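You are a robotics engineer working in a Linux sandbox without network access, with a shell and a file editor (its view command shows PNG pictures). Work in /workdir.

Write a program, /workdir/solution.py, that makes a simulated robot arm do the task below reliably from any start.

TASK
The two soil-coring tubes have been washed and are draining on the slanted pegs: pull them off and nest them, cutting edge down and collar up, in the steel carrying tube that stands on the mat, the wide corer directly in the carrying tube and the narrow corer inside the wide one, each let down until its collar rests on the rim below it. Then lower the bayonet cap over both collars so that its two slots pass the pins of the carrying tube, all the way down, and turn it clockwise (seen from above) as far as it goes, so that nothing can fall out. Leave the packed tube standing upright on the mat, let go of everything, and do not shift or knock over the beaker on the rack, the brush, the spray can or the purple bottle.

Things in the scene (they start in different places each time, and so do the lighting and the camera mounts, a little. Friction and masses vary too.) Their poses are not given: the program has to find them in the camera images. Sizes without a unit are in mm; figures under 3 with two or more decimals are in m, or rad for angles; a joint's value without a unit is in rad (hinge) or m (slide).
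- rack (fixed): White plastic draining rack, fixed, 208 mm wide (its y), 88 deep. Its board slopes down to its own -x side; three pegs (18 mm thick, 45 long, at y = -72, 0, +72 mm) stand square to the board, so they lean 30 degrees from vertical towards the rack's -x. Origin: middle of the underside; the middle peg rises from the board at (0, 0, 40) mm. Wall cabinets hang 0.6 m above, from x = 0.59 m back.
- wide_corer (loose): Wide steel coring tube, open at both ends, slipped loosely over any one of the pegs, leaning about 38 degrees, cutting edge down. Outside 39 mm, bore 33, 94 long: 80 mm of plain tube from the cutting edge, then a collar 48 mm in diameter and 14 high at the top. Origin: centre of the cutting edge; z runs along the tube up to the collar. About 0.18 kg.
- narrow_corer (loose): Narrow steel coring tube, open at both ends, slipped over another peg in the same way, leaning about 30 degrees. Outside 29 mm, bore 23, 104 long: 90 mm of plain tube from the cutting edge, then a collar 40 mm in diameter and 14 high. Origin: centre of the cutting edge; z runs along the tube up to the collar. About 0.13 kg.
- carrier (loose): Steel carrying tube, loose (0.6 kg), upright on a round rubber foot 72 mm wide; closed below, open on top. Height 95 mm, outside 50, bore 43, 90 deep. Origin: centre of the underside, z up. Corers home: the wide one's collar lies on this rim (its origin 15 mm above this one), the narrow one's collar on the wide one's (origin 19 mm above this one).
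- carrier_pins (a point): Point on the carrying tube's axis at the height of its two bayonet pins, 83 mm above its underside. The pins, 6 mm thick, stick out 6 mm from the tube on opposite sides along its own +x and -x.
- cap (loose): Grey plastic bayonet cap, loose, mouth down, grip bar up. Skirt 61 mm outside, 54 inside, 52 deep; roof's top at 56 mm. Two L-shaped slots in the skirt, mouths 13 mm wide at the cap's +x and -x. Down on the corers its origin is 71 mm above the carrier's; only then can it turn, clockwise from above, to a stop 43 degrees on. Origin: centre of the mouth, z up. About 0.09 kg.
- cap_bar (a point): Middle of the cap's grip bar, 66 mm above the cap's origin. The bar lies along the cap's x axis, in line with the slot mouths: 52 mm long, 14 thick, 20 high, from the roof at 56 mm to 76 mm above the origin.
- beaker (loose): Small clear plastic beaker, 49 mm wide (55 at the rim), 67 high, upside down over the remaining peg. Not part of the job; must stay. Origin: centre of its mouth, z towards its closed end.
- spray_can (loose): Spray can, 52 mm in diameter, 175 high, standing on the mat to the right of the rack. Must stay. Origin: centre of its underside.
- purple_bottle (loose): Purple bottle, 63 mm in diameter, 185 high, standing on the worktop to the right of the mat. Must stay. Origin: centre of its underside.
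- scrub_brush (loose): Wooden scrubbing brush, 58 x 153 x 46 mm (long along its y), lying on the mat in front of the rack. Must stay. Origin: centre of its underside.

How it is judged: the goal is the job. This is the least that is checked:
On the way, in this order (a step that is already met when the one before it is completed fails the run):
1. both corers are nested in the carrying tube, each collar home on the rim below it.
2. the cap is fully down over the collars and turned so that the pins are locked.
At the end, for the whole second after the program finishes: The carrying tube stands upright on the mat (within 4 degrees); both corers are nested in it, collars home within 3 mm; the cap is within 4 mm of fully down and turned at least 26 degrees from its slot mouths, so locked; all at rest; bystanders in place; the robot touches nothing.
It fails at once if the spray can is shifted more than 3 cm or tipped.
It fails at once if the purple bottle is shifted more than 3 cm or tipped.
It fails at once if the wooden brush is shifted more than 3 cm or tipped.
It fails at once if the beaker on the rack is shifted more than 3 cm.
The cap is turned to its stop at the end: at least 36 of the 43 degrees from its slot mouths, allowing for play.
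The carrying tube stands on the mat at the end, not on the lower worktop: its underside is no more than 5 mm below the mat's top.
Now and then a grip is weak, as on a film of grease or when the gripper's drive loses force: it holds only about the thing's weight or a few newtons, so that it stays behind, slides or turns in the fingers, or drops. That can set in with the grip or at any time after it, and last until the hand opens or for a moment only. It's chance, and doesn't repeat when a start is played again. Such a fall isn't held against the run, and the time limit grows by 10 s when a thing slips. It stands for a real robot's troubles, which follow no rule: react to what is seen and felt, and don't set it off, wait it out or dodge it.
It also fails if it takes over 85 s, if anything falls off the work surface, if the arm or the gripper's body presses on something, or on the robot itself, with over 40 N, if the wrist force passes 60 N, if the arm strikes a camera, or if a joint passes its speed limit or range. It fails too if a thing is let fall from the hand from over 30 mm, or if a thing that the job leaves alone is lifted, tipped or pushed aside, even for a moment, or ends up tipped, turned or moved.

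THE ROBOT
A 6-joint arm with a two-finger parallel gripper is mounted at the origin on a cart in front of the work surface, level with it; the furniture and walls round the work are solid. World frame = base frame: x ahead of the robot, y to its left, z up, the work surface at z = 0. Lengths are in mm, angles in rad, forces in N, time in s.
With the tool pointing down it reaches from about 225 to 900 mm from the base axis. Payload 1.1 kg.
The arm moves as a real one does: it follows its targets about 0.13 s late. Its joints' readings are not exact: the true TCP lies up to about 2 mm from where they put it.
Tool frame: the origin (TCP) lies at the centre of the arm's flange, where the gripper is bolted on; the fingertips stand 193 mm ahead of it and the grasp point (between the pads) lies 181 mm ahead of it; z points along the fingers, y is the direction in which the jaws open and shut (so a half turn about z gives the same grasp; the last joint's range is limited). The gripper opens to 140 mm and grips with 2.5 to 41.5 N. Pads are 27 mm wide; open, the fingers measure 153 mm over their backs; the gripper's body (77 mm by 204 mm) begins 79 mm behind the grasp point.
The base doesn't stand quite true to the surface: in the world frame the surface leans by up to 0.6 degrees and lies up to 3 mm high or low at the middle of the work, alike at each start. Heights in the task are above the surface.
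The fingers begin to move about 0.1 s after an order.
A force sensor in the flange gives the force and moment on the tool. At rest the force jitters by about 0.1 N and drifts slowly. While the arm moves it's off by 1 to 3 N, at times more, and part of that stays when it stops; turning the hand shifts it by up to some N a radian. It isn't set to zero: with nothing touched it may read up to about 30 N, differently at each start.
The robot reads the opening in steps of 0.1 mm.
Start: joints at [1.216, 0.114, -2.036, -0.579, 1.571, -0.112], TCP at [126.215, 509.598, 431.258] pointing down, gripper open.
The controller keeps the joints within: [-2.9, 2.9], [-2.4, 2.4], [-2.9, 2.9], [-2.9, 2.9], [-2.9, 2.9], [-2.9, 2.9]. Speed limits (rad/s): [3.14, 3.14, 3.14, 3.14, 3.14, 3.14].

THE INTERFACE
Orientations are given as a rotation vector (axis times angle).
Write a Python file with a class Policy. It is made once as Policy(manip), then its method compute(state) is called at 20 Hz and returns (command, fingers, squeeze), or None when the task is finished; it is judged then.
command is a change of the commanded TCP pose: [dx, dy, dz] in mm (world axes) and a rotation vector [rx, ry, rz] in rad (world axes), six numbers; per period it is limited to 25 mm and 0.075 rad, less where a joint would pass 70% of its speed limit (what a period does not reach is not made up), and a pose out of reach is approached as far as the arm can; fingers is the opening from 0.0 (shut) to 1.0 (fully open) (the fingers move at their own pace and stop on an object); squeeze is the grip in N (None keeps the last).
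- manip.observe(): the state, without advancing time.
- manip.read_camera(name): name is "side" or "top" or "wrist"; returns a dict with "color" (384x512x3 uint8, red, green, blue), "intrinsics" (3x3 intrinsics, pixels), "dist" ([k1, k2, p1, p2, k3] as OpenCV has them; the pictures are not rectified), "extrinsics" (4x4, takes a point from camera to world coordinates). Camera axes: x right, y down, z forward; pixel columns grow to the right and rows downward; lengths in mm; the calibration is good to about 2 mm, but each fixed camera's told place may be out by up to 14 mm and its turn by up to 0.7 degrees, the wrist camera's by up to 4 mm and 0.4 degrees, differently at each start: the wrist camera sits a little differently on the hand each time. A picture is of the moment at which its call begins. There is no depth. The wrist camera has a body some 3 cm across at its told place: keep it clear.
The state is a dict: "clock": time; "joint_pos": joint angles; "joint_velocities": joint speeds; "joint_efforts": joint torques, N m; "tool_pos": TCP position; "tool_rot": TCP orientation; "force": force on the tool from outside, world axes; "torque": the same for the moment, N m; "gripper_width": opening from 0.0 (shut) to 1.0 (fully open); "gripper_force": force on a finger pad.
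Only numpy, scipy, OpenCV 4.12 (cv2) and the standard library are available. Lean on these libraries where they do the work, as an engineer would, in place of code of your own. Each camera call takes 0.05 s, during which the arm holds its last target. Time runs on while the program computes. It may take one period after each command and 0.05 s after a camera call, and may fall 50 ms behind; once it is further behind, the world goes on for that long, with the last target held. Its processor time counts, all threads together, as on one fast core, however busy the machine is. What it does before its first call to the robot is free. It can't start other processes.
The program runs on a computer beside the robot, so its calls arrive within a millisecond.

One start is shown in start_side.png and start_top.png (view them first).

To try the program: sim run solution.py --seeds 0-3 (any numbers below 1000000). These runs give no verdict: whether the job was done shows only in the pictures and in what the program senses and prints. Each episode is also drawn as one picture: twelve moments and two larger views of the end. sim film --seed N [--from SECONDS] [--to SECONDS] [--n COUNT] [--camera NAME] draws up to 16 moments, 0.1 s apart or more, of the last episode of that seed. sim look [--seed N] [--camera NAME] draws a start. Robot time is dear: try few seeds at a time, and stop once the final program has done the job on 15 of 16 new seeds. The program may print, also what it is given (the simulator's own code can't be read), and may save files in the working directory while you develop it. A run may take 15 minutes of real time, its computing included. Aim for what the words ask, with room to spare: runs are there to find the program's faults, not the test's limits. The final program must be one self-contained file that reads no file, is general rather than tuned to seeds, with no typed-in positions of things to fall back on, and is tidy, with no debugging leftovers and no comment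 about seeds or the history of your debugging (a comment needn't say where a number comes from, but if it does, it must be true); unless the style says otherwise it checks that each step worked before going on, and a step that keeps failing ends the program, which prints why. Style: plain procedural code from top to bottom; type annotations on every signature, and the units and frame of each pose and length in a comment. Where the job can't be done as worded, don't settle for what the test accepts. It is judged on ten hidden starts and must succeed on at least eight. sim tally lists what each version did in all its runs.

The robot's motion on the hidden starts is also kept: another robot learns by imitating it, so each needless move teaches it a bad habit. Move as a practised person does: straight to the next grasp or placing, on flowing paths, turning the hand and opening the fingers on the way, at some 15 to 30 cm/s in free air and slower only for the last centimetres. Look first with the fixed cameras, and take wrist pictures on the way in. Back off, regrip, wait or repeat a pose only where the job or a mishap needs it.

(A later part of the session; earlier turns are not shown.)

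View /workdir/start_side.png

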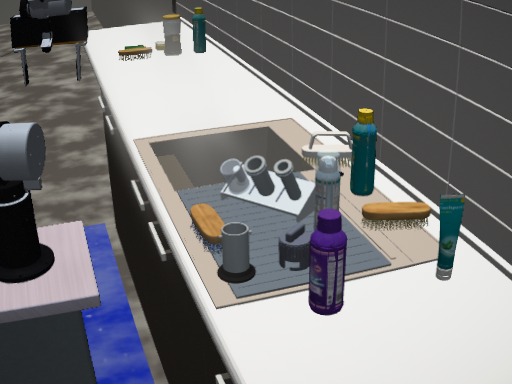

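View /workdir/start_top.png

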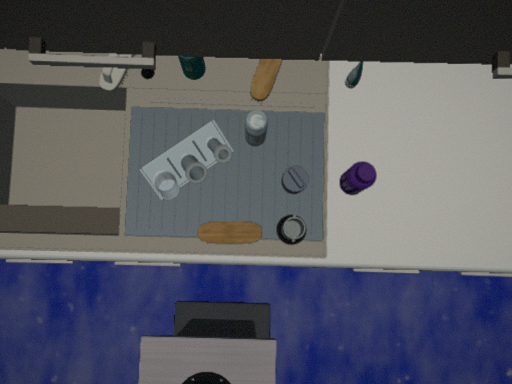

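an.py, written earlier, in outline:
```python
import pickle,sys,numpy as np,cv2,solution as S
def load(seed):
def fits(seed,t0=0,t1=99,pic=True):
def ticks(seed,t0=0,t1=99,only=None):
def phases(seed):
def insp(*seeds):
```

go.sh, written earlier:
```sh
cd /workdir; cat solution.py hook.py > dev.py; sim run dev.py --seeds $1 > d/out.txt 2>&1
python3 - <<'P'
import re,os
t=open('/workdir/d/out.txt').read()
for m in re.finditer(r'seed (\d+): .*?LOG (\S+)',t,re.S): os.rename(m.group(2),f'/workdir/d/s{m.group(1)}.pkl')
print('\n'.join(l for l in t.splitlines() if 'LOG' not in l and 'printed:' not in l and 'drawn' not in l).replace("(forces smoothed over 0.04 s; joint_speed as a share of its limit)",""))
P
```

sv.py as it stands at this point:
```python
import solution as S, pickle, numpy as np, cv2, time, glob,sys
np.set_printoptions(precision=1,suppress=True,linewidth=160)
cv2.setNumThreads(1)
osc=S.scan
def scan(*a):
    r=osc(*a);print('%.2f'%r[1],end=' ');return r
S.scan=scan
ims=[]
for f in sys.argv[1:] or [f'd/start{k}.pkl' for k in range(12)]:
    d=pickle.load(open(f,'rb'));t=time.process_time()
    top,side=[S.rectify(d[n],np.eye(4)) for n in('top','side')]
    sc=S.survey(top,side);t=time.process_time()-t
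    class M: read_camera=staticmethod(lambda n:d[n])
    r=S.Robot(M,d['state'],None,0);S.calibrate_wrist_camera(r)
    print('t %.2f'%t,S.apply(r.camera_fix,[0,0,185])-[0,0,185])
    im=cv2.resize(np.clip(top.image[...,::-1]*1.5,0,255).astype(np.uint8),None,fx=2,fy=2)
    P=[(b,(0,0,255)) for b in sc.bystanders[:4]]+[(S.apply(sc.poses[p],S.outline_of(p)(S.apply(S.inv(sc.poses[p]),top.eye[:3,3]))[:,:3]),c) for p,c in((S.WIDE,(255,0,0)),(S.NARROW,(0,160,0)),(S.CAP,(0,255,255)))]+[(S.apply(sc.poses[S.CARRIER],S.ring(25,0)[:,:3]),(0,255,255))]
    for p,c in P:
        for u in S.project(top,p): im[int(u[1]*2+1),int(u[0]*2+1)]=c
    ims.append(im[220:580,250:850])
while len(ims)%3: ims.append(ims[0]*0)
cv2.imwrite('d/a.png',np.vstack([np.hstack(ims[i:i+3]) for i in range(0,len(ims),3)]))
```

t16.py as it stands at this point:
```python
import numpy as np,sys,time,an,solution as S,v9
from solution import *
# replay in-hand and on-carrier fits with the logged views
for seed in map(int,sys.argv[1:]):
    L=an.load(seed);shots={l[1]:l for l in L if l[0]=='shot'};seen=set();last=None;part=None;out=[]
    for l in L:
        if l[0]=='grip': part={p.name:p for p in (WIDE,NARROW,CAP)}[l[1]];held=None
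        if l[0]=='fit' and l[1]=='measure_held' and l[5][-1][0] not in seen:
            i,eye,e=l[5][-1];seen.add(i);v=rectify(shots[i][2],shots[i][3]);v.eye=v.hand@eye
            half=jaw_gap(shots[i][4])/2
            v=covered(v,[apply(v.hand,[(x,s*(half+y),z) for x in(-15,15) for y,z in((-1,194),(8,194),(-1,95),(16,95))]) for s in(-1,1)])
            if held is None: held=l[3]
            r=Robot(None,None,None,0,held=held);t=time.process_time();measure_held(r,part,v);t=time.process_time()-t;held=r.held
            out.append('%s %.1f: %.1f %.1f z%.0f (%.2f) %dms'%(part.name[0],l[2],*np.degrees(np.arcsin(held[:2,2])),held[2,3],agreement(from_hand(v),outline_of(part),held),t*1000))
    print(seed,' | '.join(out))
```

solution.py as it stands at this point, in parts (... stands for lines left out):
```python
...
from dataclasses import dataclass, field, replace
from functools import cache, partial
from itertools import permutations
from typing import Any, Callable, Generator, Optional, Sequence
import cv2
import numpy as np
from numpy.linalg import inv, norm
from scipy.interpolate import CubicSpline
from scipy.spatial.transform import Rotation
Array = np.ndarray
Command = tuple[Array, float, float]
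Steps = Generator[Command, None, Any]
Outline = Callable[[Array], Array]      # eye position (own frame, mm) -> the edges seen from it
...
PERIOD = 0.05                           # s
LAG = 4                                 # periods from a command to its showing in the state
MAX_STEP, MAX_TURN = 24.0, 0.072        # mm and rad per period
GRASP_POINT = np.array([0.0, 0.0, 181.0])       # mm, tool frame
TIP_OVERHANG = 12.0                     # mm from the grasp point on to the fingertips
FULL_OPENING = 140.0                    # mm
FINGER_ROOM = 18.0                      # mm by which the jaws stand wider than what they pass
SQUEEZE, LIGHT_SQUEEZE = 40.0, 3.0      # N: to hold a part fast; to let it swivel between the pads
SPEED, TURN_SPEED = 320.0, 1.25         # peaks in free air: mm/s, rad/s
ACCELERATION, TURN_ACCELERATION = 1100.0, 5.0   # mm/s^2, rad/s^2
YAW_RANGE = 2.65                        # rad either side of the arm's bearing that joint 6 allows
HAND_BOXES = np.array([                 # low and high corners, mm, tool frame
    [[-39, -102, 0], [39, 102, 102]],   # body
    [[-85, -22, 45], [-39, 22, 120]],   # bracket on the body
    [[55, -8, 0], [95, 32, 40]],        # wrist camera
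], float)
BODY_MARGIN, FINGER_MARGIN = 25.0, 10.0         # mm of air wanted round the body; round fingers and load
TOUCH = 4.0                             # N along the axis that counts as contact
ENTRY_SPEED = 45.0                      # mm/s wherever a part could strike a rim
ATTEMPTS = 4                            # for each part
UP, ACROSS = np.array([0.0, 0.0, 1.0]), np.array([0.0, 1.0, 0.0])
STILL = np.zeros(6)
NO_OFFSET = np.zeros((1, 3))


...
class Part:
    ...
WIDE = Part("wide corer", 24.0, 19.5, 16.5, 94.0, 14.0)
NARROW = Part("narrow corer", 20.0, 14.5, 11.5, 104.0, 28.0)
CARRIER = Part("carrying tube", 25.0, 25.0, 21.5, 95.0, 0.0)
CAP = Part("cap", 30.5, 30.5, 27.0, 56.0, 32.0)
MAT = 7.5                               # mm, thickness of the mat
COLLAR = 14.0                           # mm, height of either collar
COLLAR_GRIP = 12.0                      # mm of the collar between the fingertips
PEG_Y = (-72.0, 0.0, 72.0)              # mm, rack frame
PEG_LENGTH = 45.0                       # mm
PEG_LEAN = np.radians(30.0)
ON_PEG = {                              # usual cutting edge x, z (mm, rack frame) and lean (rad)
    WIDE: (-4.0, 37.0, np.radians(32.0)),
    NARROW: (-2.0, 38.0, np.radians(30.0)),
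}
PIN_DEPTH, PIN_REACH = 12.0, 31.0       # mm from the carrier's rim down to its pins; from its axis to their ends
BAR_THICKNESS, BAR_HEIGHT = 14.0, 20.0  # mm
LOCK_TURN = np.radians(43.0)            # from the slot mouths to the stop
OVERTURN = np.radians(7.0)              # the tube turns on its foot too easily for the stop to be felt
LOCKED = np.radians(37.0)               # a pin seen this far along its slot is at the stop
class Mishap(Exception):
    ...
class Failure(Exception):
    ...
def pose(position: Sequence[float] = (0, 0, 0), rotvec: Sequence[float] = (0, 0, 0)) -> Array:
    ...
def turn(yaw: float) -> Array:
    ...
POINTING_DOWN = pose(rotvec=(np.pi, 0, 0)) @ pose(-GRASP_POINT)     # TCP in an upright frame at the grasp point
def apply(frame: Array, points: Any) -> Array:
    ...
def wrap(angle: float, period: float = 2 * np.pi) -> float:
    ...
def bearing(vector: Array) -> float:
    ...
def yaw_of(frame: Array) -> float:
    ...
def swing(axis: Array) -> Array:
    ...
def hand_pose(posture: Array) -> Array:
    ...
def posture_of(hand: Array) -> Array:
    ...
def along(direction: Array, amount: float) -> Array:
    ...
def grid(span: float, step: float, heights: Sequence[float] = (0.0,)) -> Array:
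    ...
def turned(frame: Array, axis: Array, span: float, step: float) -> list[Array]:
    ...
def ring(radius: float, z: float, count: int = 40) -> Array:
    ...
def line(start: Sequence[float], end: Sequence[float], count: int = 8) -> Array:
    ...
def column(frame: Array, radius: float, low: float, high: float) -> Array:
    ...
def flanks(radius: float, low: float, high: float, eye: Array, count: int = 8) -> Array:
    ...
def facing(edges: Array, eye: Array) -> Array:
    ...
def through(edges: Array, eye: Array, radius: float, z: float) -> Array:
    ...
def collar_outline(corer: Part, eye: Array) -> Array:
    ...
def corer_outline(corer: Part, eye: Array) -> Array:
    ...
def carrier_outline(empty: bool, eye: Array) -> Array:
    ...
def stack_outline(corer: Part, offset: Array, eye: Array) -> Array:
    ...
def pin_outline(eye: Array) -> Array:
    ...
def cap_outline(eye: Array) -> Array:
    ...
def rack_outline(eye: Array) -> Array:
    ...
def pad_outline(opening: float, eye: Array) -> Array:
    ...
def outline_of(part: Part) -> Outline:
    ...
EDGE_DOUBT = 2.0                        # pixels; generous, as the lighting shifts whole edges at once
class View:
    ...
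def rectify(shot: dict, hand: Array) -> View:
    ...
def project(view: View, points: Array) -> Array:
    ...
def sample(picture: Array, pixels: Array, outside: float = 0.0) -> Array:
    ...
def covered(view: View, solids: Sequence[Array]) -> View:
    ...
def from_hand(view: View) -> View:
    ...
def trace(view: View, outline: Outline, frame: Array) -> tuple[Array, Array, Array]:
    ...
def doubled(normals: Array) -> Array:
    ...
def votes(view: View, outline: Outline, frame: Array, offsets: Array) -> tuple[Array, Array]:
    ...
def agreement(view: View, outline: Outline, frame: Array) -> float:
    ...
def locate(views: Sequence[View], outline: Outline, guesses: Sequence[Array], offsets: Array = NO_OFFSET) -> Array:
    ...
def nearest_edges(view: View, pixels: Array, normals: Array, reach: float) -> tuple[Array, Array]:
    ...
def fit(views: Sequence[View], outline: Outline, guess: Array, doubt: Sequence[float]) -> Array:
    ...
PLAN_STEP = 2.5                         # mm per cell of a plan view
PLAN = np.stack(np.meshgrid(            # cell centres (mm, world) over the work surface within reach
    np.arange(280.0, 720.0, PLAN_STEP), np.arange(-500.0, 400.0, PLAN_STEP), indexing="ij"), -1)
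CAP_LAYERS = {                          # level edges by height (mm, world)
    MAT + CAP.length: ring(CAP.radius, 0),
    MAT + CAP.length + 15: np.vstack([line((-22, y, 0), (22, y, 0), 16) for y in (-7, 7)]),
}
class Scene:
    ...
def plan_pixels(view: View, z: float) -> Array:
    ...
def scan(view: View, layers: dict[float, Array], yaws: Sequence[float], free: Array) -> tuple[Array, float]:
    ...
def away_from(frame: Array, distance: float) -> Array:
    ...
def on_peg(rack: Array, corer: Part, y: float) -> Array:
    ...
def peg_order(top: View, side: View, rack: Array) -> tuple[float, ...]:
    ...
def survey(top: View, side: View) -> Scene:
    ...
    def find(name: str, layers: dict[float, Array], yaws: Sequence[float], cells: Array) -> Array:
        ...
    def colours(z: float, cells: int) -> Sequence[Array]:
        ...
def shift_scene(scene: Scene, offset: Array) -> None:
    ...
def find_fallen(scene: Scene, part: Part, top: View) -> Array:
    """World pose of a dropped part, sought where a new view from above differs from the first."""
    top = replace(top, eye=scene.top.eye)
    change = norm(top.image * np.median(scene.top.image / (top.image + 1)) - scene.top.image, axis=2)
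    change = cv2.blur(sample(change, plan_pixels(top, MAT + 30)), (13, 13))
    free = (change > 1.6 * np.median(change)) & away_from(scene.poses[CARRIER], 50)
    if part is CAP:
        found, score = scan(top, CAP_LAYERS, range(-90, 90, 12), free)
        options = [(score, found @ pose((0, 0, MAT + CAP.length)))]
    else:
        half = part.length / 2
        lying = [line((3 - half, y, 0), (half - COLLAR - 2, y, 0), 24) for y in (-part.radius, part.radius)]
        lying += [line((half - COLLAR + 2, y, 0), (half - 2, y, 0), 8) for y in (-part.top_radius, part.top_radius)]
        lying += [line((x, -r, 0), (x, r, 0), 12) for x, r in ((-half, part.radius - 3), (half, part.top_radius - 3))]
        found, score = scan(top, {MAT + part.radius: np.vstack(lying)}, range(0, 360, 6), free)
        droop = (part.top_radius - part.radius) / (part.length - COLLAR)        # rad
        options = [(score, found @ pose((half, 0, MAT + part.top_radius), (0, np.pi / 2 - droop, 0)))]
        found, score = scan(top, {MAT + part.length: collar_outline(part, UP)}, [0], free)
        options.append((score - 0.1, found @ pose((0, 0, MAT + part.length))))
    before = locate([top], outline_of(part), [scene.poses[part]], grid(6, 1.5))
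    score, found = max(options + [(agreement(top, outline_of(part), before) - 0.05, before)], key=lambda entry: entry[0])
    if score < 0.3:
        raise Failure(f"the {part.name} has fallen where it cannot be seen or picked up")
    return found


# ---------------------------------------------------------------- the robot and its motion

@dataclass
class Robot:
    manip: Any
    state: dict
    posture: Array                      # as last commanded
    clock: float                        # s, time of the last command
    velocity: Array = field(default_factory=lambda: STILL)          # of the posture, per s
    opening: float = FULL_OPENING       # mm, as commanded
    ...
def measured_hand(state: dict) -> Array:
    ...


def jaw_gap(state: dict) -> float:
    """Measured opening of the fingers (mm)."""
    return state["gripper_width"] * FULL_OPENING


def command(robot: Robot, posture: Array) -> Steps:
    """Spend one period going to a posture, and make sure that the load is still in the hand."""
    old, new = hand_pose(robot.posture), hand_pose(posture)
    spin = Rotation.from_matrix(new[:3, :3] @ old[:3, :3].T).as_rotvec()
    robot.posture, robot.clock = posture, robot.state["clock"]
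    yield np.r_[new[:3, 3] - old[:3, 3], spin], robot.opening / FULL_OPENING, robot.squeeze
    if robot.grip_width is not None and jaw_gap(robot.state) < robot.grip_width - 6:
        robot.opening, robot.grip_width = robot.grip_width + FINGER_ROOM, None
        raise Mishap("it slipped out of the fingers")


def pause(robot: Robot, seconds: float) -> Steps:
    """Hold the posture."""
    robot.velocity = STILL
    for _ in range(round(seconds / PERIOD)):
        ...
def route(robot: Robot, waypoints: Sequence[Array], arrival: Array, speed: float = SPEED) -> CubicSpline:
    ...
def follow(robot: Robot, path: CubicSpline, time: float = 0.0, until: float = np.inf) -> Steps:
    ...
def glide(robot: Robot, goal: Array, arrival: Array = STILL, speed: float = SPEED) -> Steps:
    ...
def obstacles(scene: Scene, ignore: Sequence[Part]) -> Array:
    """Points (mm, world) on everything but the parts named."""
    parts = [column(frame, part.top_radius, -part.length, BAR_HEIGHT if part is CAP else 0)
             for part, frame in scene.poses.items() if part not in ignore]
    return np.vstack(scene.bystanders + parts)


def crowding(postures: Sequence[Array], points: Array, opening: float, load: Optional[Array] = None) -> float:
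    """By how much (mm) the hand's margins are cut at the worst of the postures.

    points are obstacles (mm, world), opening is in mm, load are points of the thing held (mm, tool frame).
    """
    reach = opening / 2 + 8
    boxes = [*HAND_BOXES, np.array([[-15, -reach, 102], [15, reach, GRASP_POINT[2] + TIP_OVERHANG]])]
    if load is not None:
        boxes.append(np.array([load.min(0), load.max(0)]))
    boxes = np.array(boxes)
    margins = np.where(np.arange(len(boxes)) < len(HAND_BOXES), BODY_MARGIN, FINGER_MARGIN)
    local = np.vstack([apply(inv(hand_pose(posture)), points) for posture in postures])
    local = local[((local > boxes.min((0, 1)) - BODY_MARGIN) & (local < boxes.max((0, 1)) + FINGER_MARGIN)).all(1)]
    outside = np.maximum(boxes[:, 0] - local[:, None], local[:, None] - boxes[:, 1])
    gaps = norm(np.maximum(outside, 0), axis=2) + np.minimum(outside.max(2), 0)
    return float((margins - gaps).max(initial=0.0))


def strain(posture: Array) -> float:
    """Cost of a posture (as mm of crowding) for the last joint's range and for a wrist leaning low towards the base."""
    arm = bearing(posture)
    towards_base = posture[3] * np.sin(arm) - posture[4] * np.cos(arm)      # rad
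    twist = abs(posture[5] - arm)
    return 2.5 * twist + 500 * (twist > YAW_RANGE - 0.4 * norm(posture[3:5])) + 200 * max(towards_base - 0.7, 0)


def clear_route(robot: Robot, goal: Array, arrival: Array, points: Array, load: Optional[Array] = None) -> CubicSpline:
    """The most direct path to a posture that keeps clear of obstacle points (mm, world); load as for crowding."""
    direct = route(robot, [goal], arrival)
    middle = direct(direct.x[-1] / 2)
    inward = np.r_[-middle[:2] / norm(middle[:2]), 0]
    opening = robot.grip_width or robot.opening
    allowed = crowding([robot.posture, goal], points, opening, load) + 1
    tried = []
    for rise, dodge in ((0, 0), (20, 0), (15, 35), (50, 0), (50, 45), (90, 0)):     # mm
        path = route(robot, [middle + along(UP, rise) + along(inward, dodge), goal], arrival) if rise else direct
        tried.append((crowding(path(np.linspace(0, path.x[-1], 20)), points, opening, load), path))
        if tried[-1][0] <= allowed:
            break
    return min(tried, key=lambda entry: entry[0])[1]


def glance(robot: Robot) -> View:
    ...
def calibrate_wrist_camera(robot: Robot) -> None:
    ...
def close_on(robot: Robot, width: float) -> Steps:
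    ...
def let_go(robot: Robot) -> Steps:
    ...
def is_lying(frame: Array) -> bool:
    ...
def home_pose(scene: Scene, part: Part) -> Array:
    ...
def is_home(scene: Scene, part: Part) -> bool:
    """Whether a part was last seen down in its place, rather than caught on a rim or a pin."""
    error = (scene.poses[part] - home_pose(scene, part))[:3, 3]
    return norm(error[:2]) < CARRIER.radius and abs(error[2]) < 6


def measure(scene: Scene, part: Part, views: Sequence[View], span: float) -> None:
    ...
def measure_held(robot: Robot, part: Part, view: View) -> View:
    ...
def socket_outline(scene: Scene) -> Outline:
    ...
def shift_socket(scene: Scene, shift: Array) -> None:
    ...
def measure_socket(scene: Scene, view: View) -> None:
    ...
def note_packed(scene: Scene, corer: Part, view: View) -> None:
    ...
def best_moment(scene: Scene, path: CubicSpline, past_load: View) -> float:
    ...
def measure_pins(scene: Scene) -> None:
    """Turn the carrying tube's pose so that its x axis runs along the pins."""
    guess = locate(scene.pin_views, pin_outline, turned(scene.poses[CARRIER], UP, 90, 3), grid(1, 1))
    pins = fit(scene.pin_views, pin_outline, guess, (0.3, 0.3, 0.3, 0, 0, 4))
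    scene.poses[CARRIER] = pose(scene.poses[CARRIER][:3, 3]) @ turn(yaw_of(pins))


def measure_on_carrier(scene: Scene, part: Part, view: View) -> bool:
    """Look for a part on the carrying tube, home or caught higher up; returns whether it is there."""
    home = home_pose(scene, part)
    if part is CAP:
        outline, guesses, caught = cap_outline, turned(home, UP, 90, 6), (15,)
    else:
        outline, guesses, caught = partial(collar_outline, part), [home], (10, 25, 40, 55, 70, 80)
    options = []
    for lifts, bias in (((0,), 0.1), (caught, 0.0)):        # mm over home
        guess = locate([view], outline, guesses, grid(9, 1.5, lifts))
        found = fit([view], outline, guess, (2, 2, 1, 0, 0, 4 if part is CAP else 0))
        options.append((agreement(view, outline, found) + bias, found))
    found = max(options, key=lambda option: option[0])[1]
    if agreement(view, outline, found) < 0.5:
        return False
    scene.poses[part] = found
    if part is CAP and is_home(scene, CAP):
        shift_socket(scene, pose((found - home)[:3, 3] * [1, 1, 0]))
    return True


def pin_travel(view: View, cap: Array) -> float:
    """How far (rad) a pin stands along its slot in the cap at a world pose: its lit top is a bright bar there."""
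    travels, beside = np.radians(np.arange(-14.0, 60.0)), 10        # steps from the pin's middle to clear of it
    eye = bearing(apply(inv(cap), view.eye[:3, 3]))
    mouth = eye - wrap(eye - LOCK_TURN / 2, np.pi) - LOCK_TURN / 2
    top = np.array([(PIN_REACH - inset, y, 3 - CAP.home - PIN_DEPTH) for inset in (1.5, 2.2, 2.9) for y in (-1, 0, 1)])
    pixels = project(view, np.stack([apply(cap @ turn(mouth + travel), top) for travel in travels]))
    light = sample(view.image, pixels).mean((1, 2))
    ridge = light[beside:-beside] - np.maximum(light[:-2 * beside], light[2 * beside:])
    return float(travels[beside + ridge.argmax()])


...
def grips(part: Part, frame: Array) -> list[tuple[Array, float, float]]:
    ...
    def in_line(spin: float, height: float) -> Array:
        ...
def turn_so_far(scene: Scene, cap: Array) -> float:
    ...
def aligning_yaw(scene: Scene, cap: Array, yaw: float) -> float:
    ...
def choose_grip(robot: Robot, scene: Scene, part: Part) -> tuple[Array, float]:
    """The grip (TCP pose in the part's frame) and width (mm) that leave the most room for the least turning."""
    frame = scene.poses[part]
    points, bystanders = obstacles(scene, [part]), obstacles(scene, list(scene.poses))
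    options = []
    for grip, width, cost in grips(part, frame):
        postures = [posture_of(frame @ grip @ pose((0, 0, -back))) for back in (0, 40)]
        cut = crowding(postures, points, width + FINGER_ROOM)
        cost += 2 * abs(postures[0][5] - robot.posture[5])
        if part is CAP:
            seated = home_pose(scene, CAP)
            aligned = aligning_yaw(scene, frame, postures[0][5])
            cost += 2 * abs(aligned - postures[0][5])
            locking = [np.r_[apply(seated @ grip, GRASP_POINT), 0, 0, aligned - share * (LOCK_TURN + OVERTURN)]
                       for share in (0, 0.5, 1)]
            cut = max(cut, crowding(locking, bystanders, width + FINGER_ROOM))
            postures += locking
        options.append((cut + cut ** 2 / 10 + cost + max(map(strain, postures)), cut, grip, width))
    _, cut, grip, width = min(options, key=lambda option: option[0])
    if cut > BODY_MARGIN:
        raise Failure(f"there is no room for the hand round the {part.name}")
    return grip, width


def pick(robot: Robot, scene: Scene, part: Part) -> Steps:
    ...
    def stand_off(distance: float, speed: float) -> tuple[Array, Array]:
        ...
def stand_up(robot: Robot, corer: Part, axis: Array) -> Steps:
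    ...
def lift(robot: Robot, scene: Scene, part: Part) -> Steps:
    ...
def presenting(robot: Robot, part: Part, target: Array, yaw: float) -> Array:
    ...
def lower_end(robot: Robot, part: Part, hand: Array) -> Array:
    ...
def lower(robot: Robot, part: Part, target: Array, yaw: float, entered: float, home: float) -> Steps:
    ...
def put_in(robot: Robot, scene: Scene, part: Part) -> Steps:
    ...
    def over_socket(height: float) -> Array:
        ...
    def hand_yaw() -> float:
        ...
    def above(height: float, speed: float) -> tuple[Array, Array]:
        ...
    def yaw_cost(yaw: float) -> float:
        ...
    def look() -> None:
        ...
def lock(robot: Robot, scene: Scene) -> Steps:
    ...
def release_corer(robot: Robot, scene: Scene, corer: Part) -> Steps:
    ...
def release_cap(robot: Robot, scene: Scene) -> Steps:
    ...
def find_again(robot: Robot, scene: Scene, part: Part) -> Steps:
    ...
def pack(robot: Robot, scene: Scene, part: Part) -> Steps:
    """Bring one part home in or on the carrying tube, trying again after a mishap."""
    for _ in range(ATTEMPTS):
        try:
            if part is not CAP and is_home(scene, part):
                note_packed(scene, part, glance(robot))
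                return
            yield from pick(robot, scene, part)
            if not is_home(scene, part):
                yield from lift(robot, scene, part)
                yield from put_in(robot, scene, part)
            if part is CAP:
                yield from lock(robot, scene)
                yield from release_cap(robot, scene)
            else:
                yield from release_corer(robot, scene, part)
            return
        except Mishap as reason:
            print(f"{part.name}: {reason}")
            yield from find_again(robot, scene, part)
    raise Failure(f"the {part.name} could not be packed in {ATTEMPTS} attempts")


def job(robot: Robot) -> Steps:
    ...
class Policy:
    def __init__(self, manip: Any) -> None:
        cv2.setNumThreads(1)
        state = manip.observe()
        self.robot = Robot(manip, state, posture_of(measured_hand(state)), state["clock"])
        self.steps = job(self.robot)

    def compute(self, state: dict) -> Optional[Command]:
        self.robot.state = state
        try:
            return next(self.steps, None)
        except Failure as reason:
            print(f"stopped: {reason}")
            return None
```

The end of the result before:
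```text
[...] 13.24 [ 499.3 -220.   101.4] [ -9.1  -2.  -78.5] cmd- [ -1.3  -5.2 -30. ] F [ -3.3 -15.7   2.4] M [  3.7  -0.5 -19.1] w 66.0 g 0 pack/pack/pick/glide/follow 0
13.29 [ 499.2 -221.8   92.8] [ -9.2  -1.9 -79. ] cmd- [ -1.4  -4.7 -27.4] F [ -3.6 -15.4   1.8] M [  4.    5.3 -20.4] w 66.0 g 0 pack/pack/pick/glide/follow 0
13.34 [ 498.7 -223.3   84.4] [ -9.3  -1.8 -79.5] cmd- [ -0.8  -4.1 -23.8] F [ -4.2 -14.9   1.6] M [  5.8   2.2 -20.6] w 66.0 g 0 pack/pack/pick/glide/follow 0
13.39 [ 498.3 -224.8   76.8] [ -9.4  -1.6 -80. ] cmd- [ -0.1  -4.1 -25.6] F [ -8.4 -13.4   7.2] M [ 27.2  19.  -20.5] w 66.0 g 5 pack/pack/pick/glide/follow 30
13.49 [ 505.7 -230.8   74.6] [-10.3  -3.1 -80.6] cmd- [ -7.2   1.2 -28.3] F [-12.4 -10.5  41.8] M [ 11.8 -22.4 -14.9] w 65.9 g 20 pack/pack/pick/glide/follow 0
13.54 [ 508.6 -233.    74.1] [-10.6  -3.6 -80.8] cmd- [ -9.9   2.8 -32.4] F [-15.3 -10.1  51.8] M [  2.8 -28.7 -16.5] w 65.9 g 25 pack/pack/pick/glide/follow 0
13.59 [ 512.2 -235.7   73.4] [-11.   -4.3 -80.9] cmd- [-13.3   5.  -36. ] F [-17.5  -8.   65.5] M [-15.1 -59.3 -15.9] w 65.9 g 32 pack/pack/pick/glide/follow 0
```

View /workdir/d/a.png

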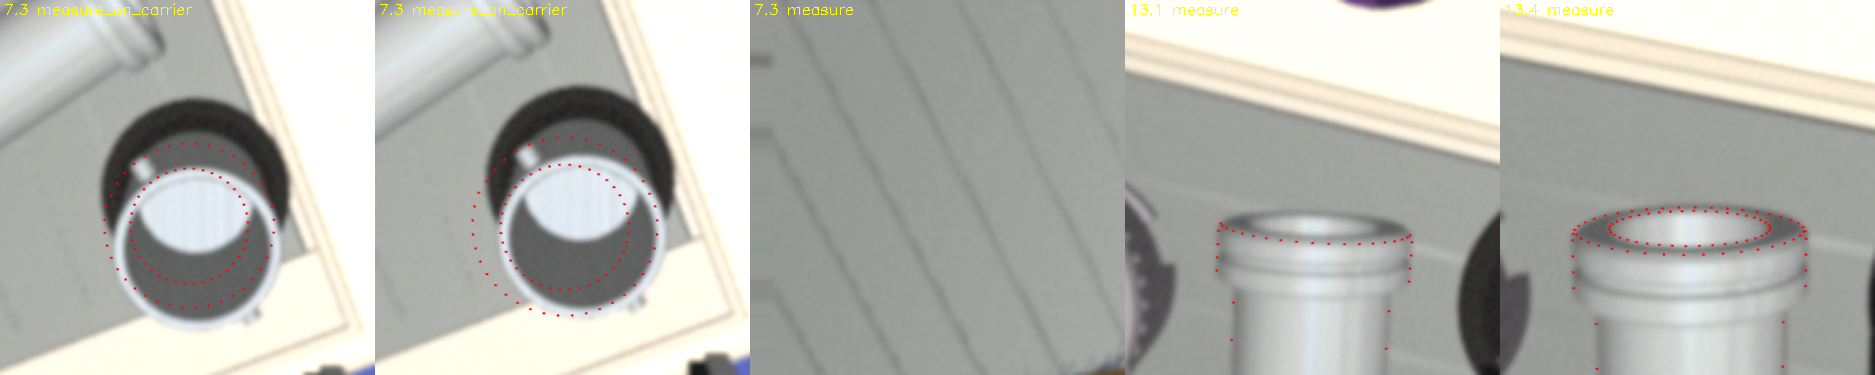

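```bash
cd /workdir && python3 - <<'P'
s=open('solution.py').read()
def rep(a,b):
    global s
    assert s.count(a)==1,(s.count(a),a)
    s=s.replace(a,b)
rep("norm(error[:2]) < CARRIER.radius and","norm(error[:2]) < 10 and")
a=s.index('def measure_on_carrier');b=s.index('def pin_travel')
s=s[:a]+'''def measure_on_carrier(scene: Scene, part: Part, view: View) -> bool:
    """Look for a part on the carrying tube, home or caught higher up; returns whether it is there."""
    home = home_pose(scene, part)
    if part is CAP:
        outline, guesses, span, caught = cap_outline, turned(home, UP, 90, 6), 9, (15,)
    else:
        outline, guesses, span, caught = partial(collar_outline, part), [home], 4.5, (10, 25, 40, 55, 70, 80)
    options = []
    for heights, favour in (((0,), 0.1), (caught, 0.0)):        # mm over home
        guess = locate([view], outline, guesses, grid(span, 1.5, heights))
        found = fit([view], outline, guess, (2, 2, 1, 0, 0, 4 if part is CAP else 0))
        options.append((agreement(view, outline, found) + favour, found))
    found = max(options, key=lambda option: option[0])[1]
    if agreement(view, outline, found) < (0.5 if part is CAP else 0.65):
        return False
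    scene.poses[part] = found
    if part is CAP:                     # turning the cap can drag the tube a little
        shift_socket(scene, pose((found - home)[:3, 3] * [1, 1, 0]))
    return True


'''+s[b:]
a=s.index('def crowding');b=s.index('def strain')
s=s[:a]+'''def clearances(postures: Sequence[Array], points: Array, opening: float, load: Optional[Array] = None) -> Array:
    """Least air (mm, up to the margin) round each box of the hand, the fingers and the load, over the postures.

    points are obstacles (mm, world), opening is in mm, load are points of the thing held (mm, tool frame).
    """
    reach = opening / 2 + 8
    boxes = [*HAND_BOXES, np.array([[-15, -reach, 102], [15, reach, GRASP_POINT[2] + TIP_OVERHANG]])]
    if load is not None:
        boxes.append(np.array([load.min(0), load.max(0)]))
    boxes = np.array(boxes)
    local = np.vstack([apply(inv(hand_pose(posture)), points) for posture in postures])
    local = local[((local > boxes.min((0, 1)) - BODY_MARGIN) & (local < boxes.max((0, 1)) + FINGER_MARGIN)).all(1)]
    outside = np.maximum(boxes[:, 0] - local[:, None], local[:, None] - boxes[:, 1])
    return (norm(np.maximum(outside, 0), axis=2) + np.minimum(outside.max(2), 0)).min(0, initial=BODY_MARGIN)


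def crowding(postures: Sequence[Array], points: Array, opening: float, load: Optional[Array] = None) -> float:
    """By how much (mm) the hand's margins are cut at the worst of the postures; arguments as for clearances."""
    air = clearances(postures, points, opening, load)
    return float((np.where(np.arange(len(air)) < len(HAND_BOXES), BODY_MARGIN, FINGER_MARGIN) - air).max())


'''+s[b:]
rep("load as for crowding","load as for clearances")
rep('''        cut = crowding(postures, points, width + FINGER_ROOM)
        cost += 2''','''        cut = crowding(postures, points, width + FINGER_ROOM)
        if cut > FINGER_MARGIN and clearances(postures, points, width + FINGER_ROOM).min() < 0:
            continue
        cost += 2''')
rep('''        options.append((cut + cut ** 2 / 10 + cost + max(map(strain, postures)), cut, grip, width))
    _, cut, grip, width = min(options, key=lambda option: option[0])
    if cut > BODY_MARGIN:
        raise Failure(f"there is no room for the hand round the {part.name}")
    return grip, width
''','''        if cut < BODY_MARGIN:
            options.append((cut + cut ** 2 / 10 + cost + max(map(strain, postures)), grip, width))
    if not options:
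        raise Failure(f"there is no room for the hand round the {part.name}")
    return min(options, key=lambda option: option[0])[1:]
''')
rep('''    """Spend one period going to a posture, and make sure that the load is still in the hand."""
''','''    """Spend one period going to a posture; make sure that a load is still held, or an empty hand still free."""
''')
rep('''        raise Mishap("it slipped out of the fingers")
''','''        raise Mishap("it slipped out of the fingers")
    jolt = robot.state["force"] - robot.idle_force
    robot.idle_force = robot.idle_force + 0.1 * jolt
    if robot.grip_width is None and norm(jolt) > STRUCK:
        robot.idle_force, robot.velocity = np.array(robot.state["force"]), STILL
        raise Mishap("the hand struck something")
''')
rep('''    clock: float                        # s, time of the last command
''','''    clock: float                        # s, time of the last command
    idle_force: Array                   # N, world axes: running mean of the wrist force, which has no fixed zero
''')
rep('''state["clock"])
        self.steps''','''state["clock"], np.array(state["force"]))
        self.steps''')
open('solution.py','w').write(s)
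P
python3 - <<'P'
import an,numpy as np
for s in range(1,21):
    T=[l for l in an.load(s) if l[0]=='tick'];b=np.array(T[0][1]['force']);m=[0,0]
    for l in T:
        j=l[1]['force']-b;b=b+.1*j;k=int(any(n in l[4] for n in('lift','put_in','lock')));m[k]=max(m[k],np.linalg.norm(j))
    print(s,np.round(m,1),end='; ')
P
```

```text
1 [9.4 6.6]; 2 [11.7 10.9]; 3 [8.7 6.2]; 4 [9.1 6.9]; 5 [9.5 7.6]; 6 [11.1 10.9]; 7 [11.8  9.3]; 8 [8.  7.5]; 9 [9.  7.3]; 10 [10.1  8.9]; 11 [8.5 6.7]; 12 [11.8  9.9]; 13 [9.2 9.1]; 14 [11.3  8.5]; 15 [8.5 6.4]; 16 [ 9.9 13.8]; 17 [10.5  8.2]; 18 [56.3  3.7]; 19 [8.1 8.5]; 20 [ 3.2 12.9];
```

```bash
cd /workdir && python3 - <<'P'
s=open('solution.py').read()
def rep(a,b):
    global s
    assert s.count(a)==1,(s.count(a),a)
    s=s.replace(a,b)
a=s.index('def command(');b=s.index('def pause')
s=s[:a]+'''def send(robot: Robot, posture: Array) -> Steps:
    """Spend one period going to a posture."""
    old, new = hand_pose(robot.posture), hand_pose(posture)
    spin = Rotation.from_matrix(new[:3, :3] @ old[:3, :3].T).as_rotvec()
    robot.posture, robot.clock = posture, robot.state["clock"]
    yield np.r_[new[:3, 3] - old[:3, 3], spin], robot.opening / FULL_OPENING, robot.squeeze


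def command(robot: Robot, posture: Array) -> Steps:
    """Send a posture, and make sure that a load is still held or that an empty hand has not run into anything."""
    yield from send(robot, posture)
    jolt = robot.state["force"] - robot.mean_force
    robot.mean_force = robot.mean_force + 0.1 * jolt
    if robot.grip_width is None and norm(jolt) > STRUCK:
        overrun = robot.posture[:3] - apply(measured_hand(robot.state), GRASP_POINT)
        for _ in range(3):
            yield from send(robot, robot.posture - along(overrun, 1 / 3))
        robot.velocity, robot.mean_force = STILL, np.array(robot.state["force"])
        raise Mishap("the hand struck something")
    if robot.grip_width is not None and jaw_gap(robot.state) < robot.grip_width - 6:
        robot.opening, robot.grip_width = robot.grip_width + FINGER_ROOM, None
        raise Mishap("it slipped out of the fingers")


'''+s[b:]
rep("    idle_force: Array                   #","    mean_force: Array                   #")
rep('''ENTRY_SPEED =''','''STRUCK = 25.0                           # N of sudden force on the empty hand that counts as a collision
ENTRY_SPEED =''')
rep('''            print(f"{part.name}: {reason}")
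            yield from find_again(robot, scene, part)
''','''            print(f"{part.name}: {reason}")
            yield from find_again(robot, scene, part)
''')
rep("        except Failure as reason:","        except (Failure, Mishap) as reason:")
open('solution.py','w').write(s)
P
sed -i 's/S.Robot(M,d\[.state.\],None,0)/S.Robot(M,d["state"],None,0,None)/' sv.py; sed -i 's/Robot(None,None,None,0,held/Robot(None,None,None,0,None,held/' t16.py
cat > t20.py <<'P'
# offline grip planning on all captured starts
import solution as S, pickle, numpy as np
from solution import *
out=[]
for k in range(60):
    d=pickle.load(open(f'd/start{k}.pkl','rb'));sc=survey(*[rectify(d[n],np.eye(4)) for n in('top','side')])
    r=Robot(None,d['state'],posture_of(measured_hand(d['state'])),0,None);row=[]
    for p in (WIDE,NARROW,CAP):
        for pin in (range(0,180,30) if p is CAP else [0]):
            sc.poses[CARRIER]=pose(sc.poses[CARRIER][:3,3])@turn(np.radians(pin))
            g,w=choose_grip(r,sc,p);P=[posture_of(sc.poses[p]@g@pose((0,0,-b))) for b in(0,40)];row.append(clearances(P,obstacles(sc,[p]),w+18))
        r.posture=P[0];sc.poses[p]=home_pose(sc,p)
    out.append(row)
out=np.array(out);np.set_printoptions(precision=0,suppress=True)
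for n,o in (('w',out[:,0]),('n',out[:,1]),('c',out[:,2:].min(1))): print(n,'body',np.sort(o[:,:3].min(1))[:8],np.argsort(o[:,:3].min(1))[:4],'fingers',np.sort(o[:,3])[:8],np.argsort(o[:,3])[:4])
P
python3 t20.py
rm -f d/used_*; echo "[['n','put_in',9,5,'open']]" > d/inj_1; bash go.sh 19; echo "[['c','lower',12,6,'open']]" > d/inj_1;  bash go.sh 20
```

```text
w body [13. 16. 22. 25. 25. 25. 25. 25.] [46 56 45  0] fingers [10. 10. 10. 10. 10. 10. 10. 10.] [ 7 15 57 47]
n body [21. 24. 25. 25. 25. 25. 25. 25.] [14 41  1  2] fingers [25. 25. 25. 25. 25. 25. 25. 25.] [0 1 2 3]
c body [12. 12. 14. 15. 16. 16. 16. 17.] [24 49 18  5] fingers [25. 25. 25. 25. 25. 25. 25. 25.] [0 1 2 3]
seed 19: ran (43.63 s, 1.73 s of it while the program computed)
  peaks : {'wrist_N': 10.28, 'joint_speed': 0.59}
    INJECT [['n', 'put_in', 9, 5, 'open']]
    narrow corer: it slipped out of the fingers
    narrow corer: the wrist camera does not show it where it should be
    30.0 held narrow corer moved 28.6 deg 1.5 mm [  1.2   0.1 175.5]
    pin 41
    DONE at 42.3
1 run
seed 20: ran (35.53 s, 1.07 s of it while the program computed)
  peaks : {'wrist_N': 20.0, 'joint_speed': 0.39}
    INJECT [['c', 'lower', 12, 6, 'open']]
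    cap: it slipped out of the fingers
    cap: the wrist camera does not show it where it should be
    cap: it slipped out of the fingers
    pin 39
    DONE at 34.1
1 run
```

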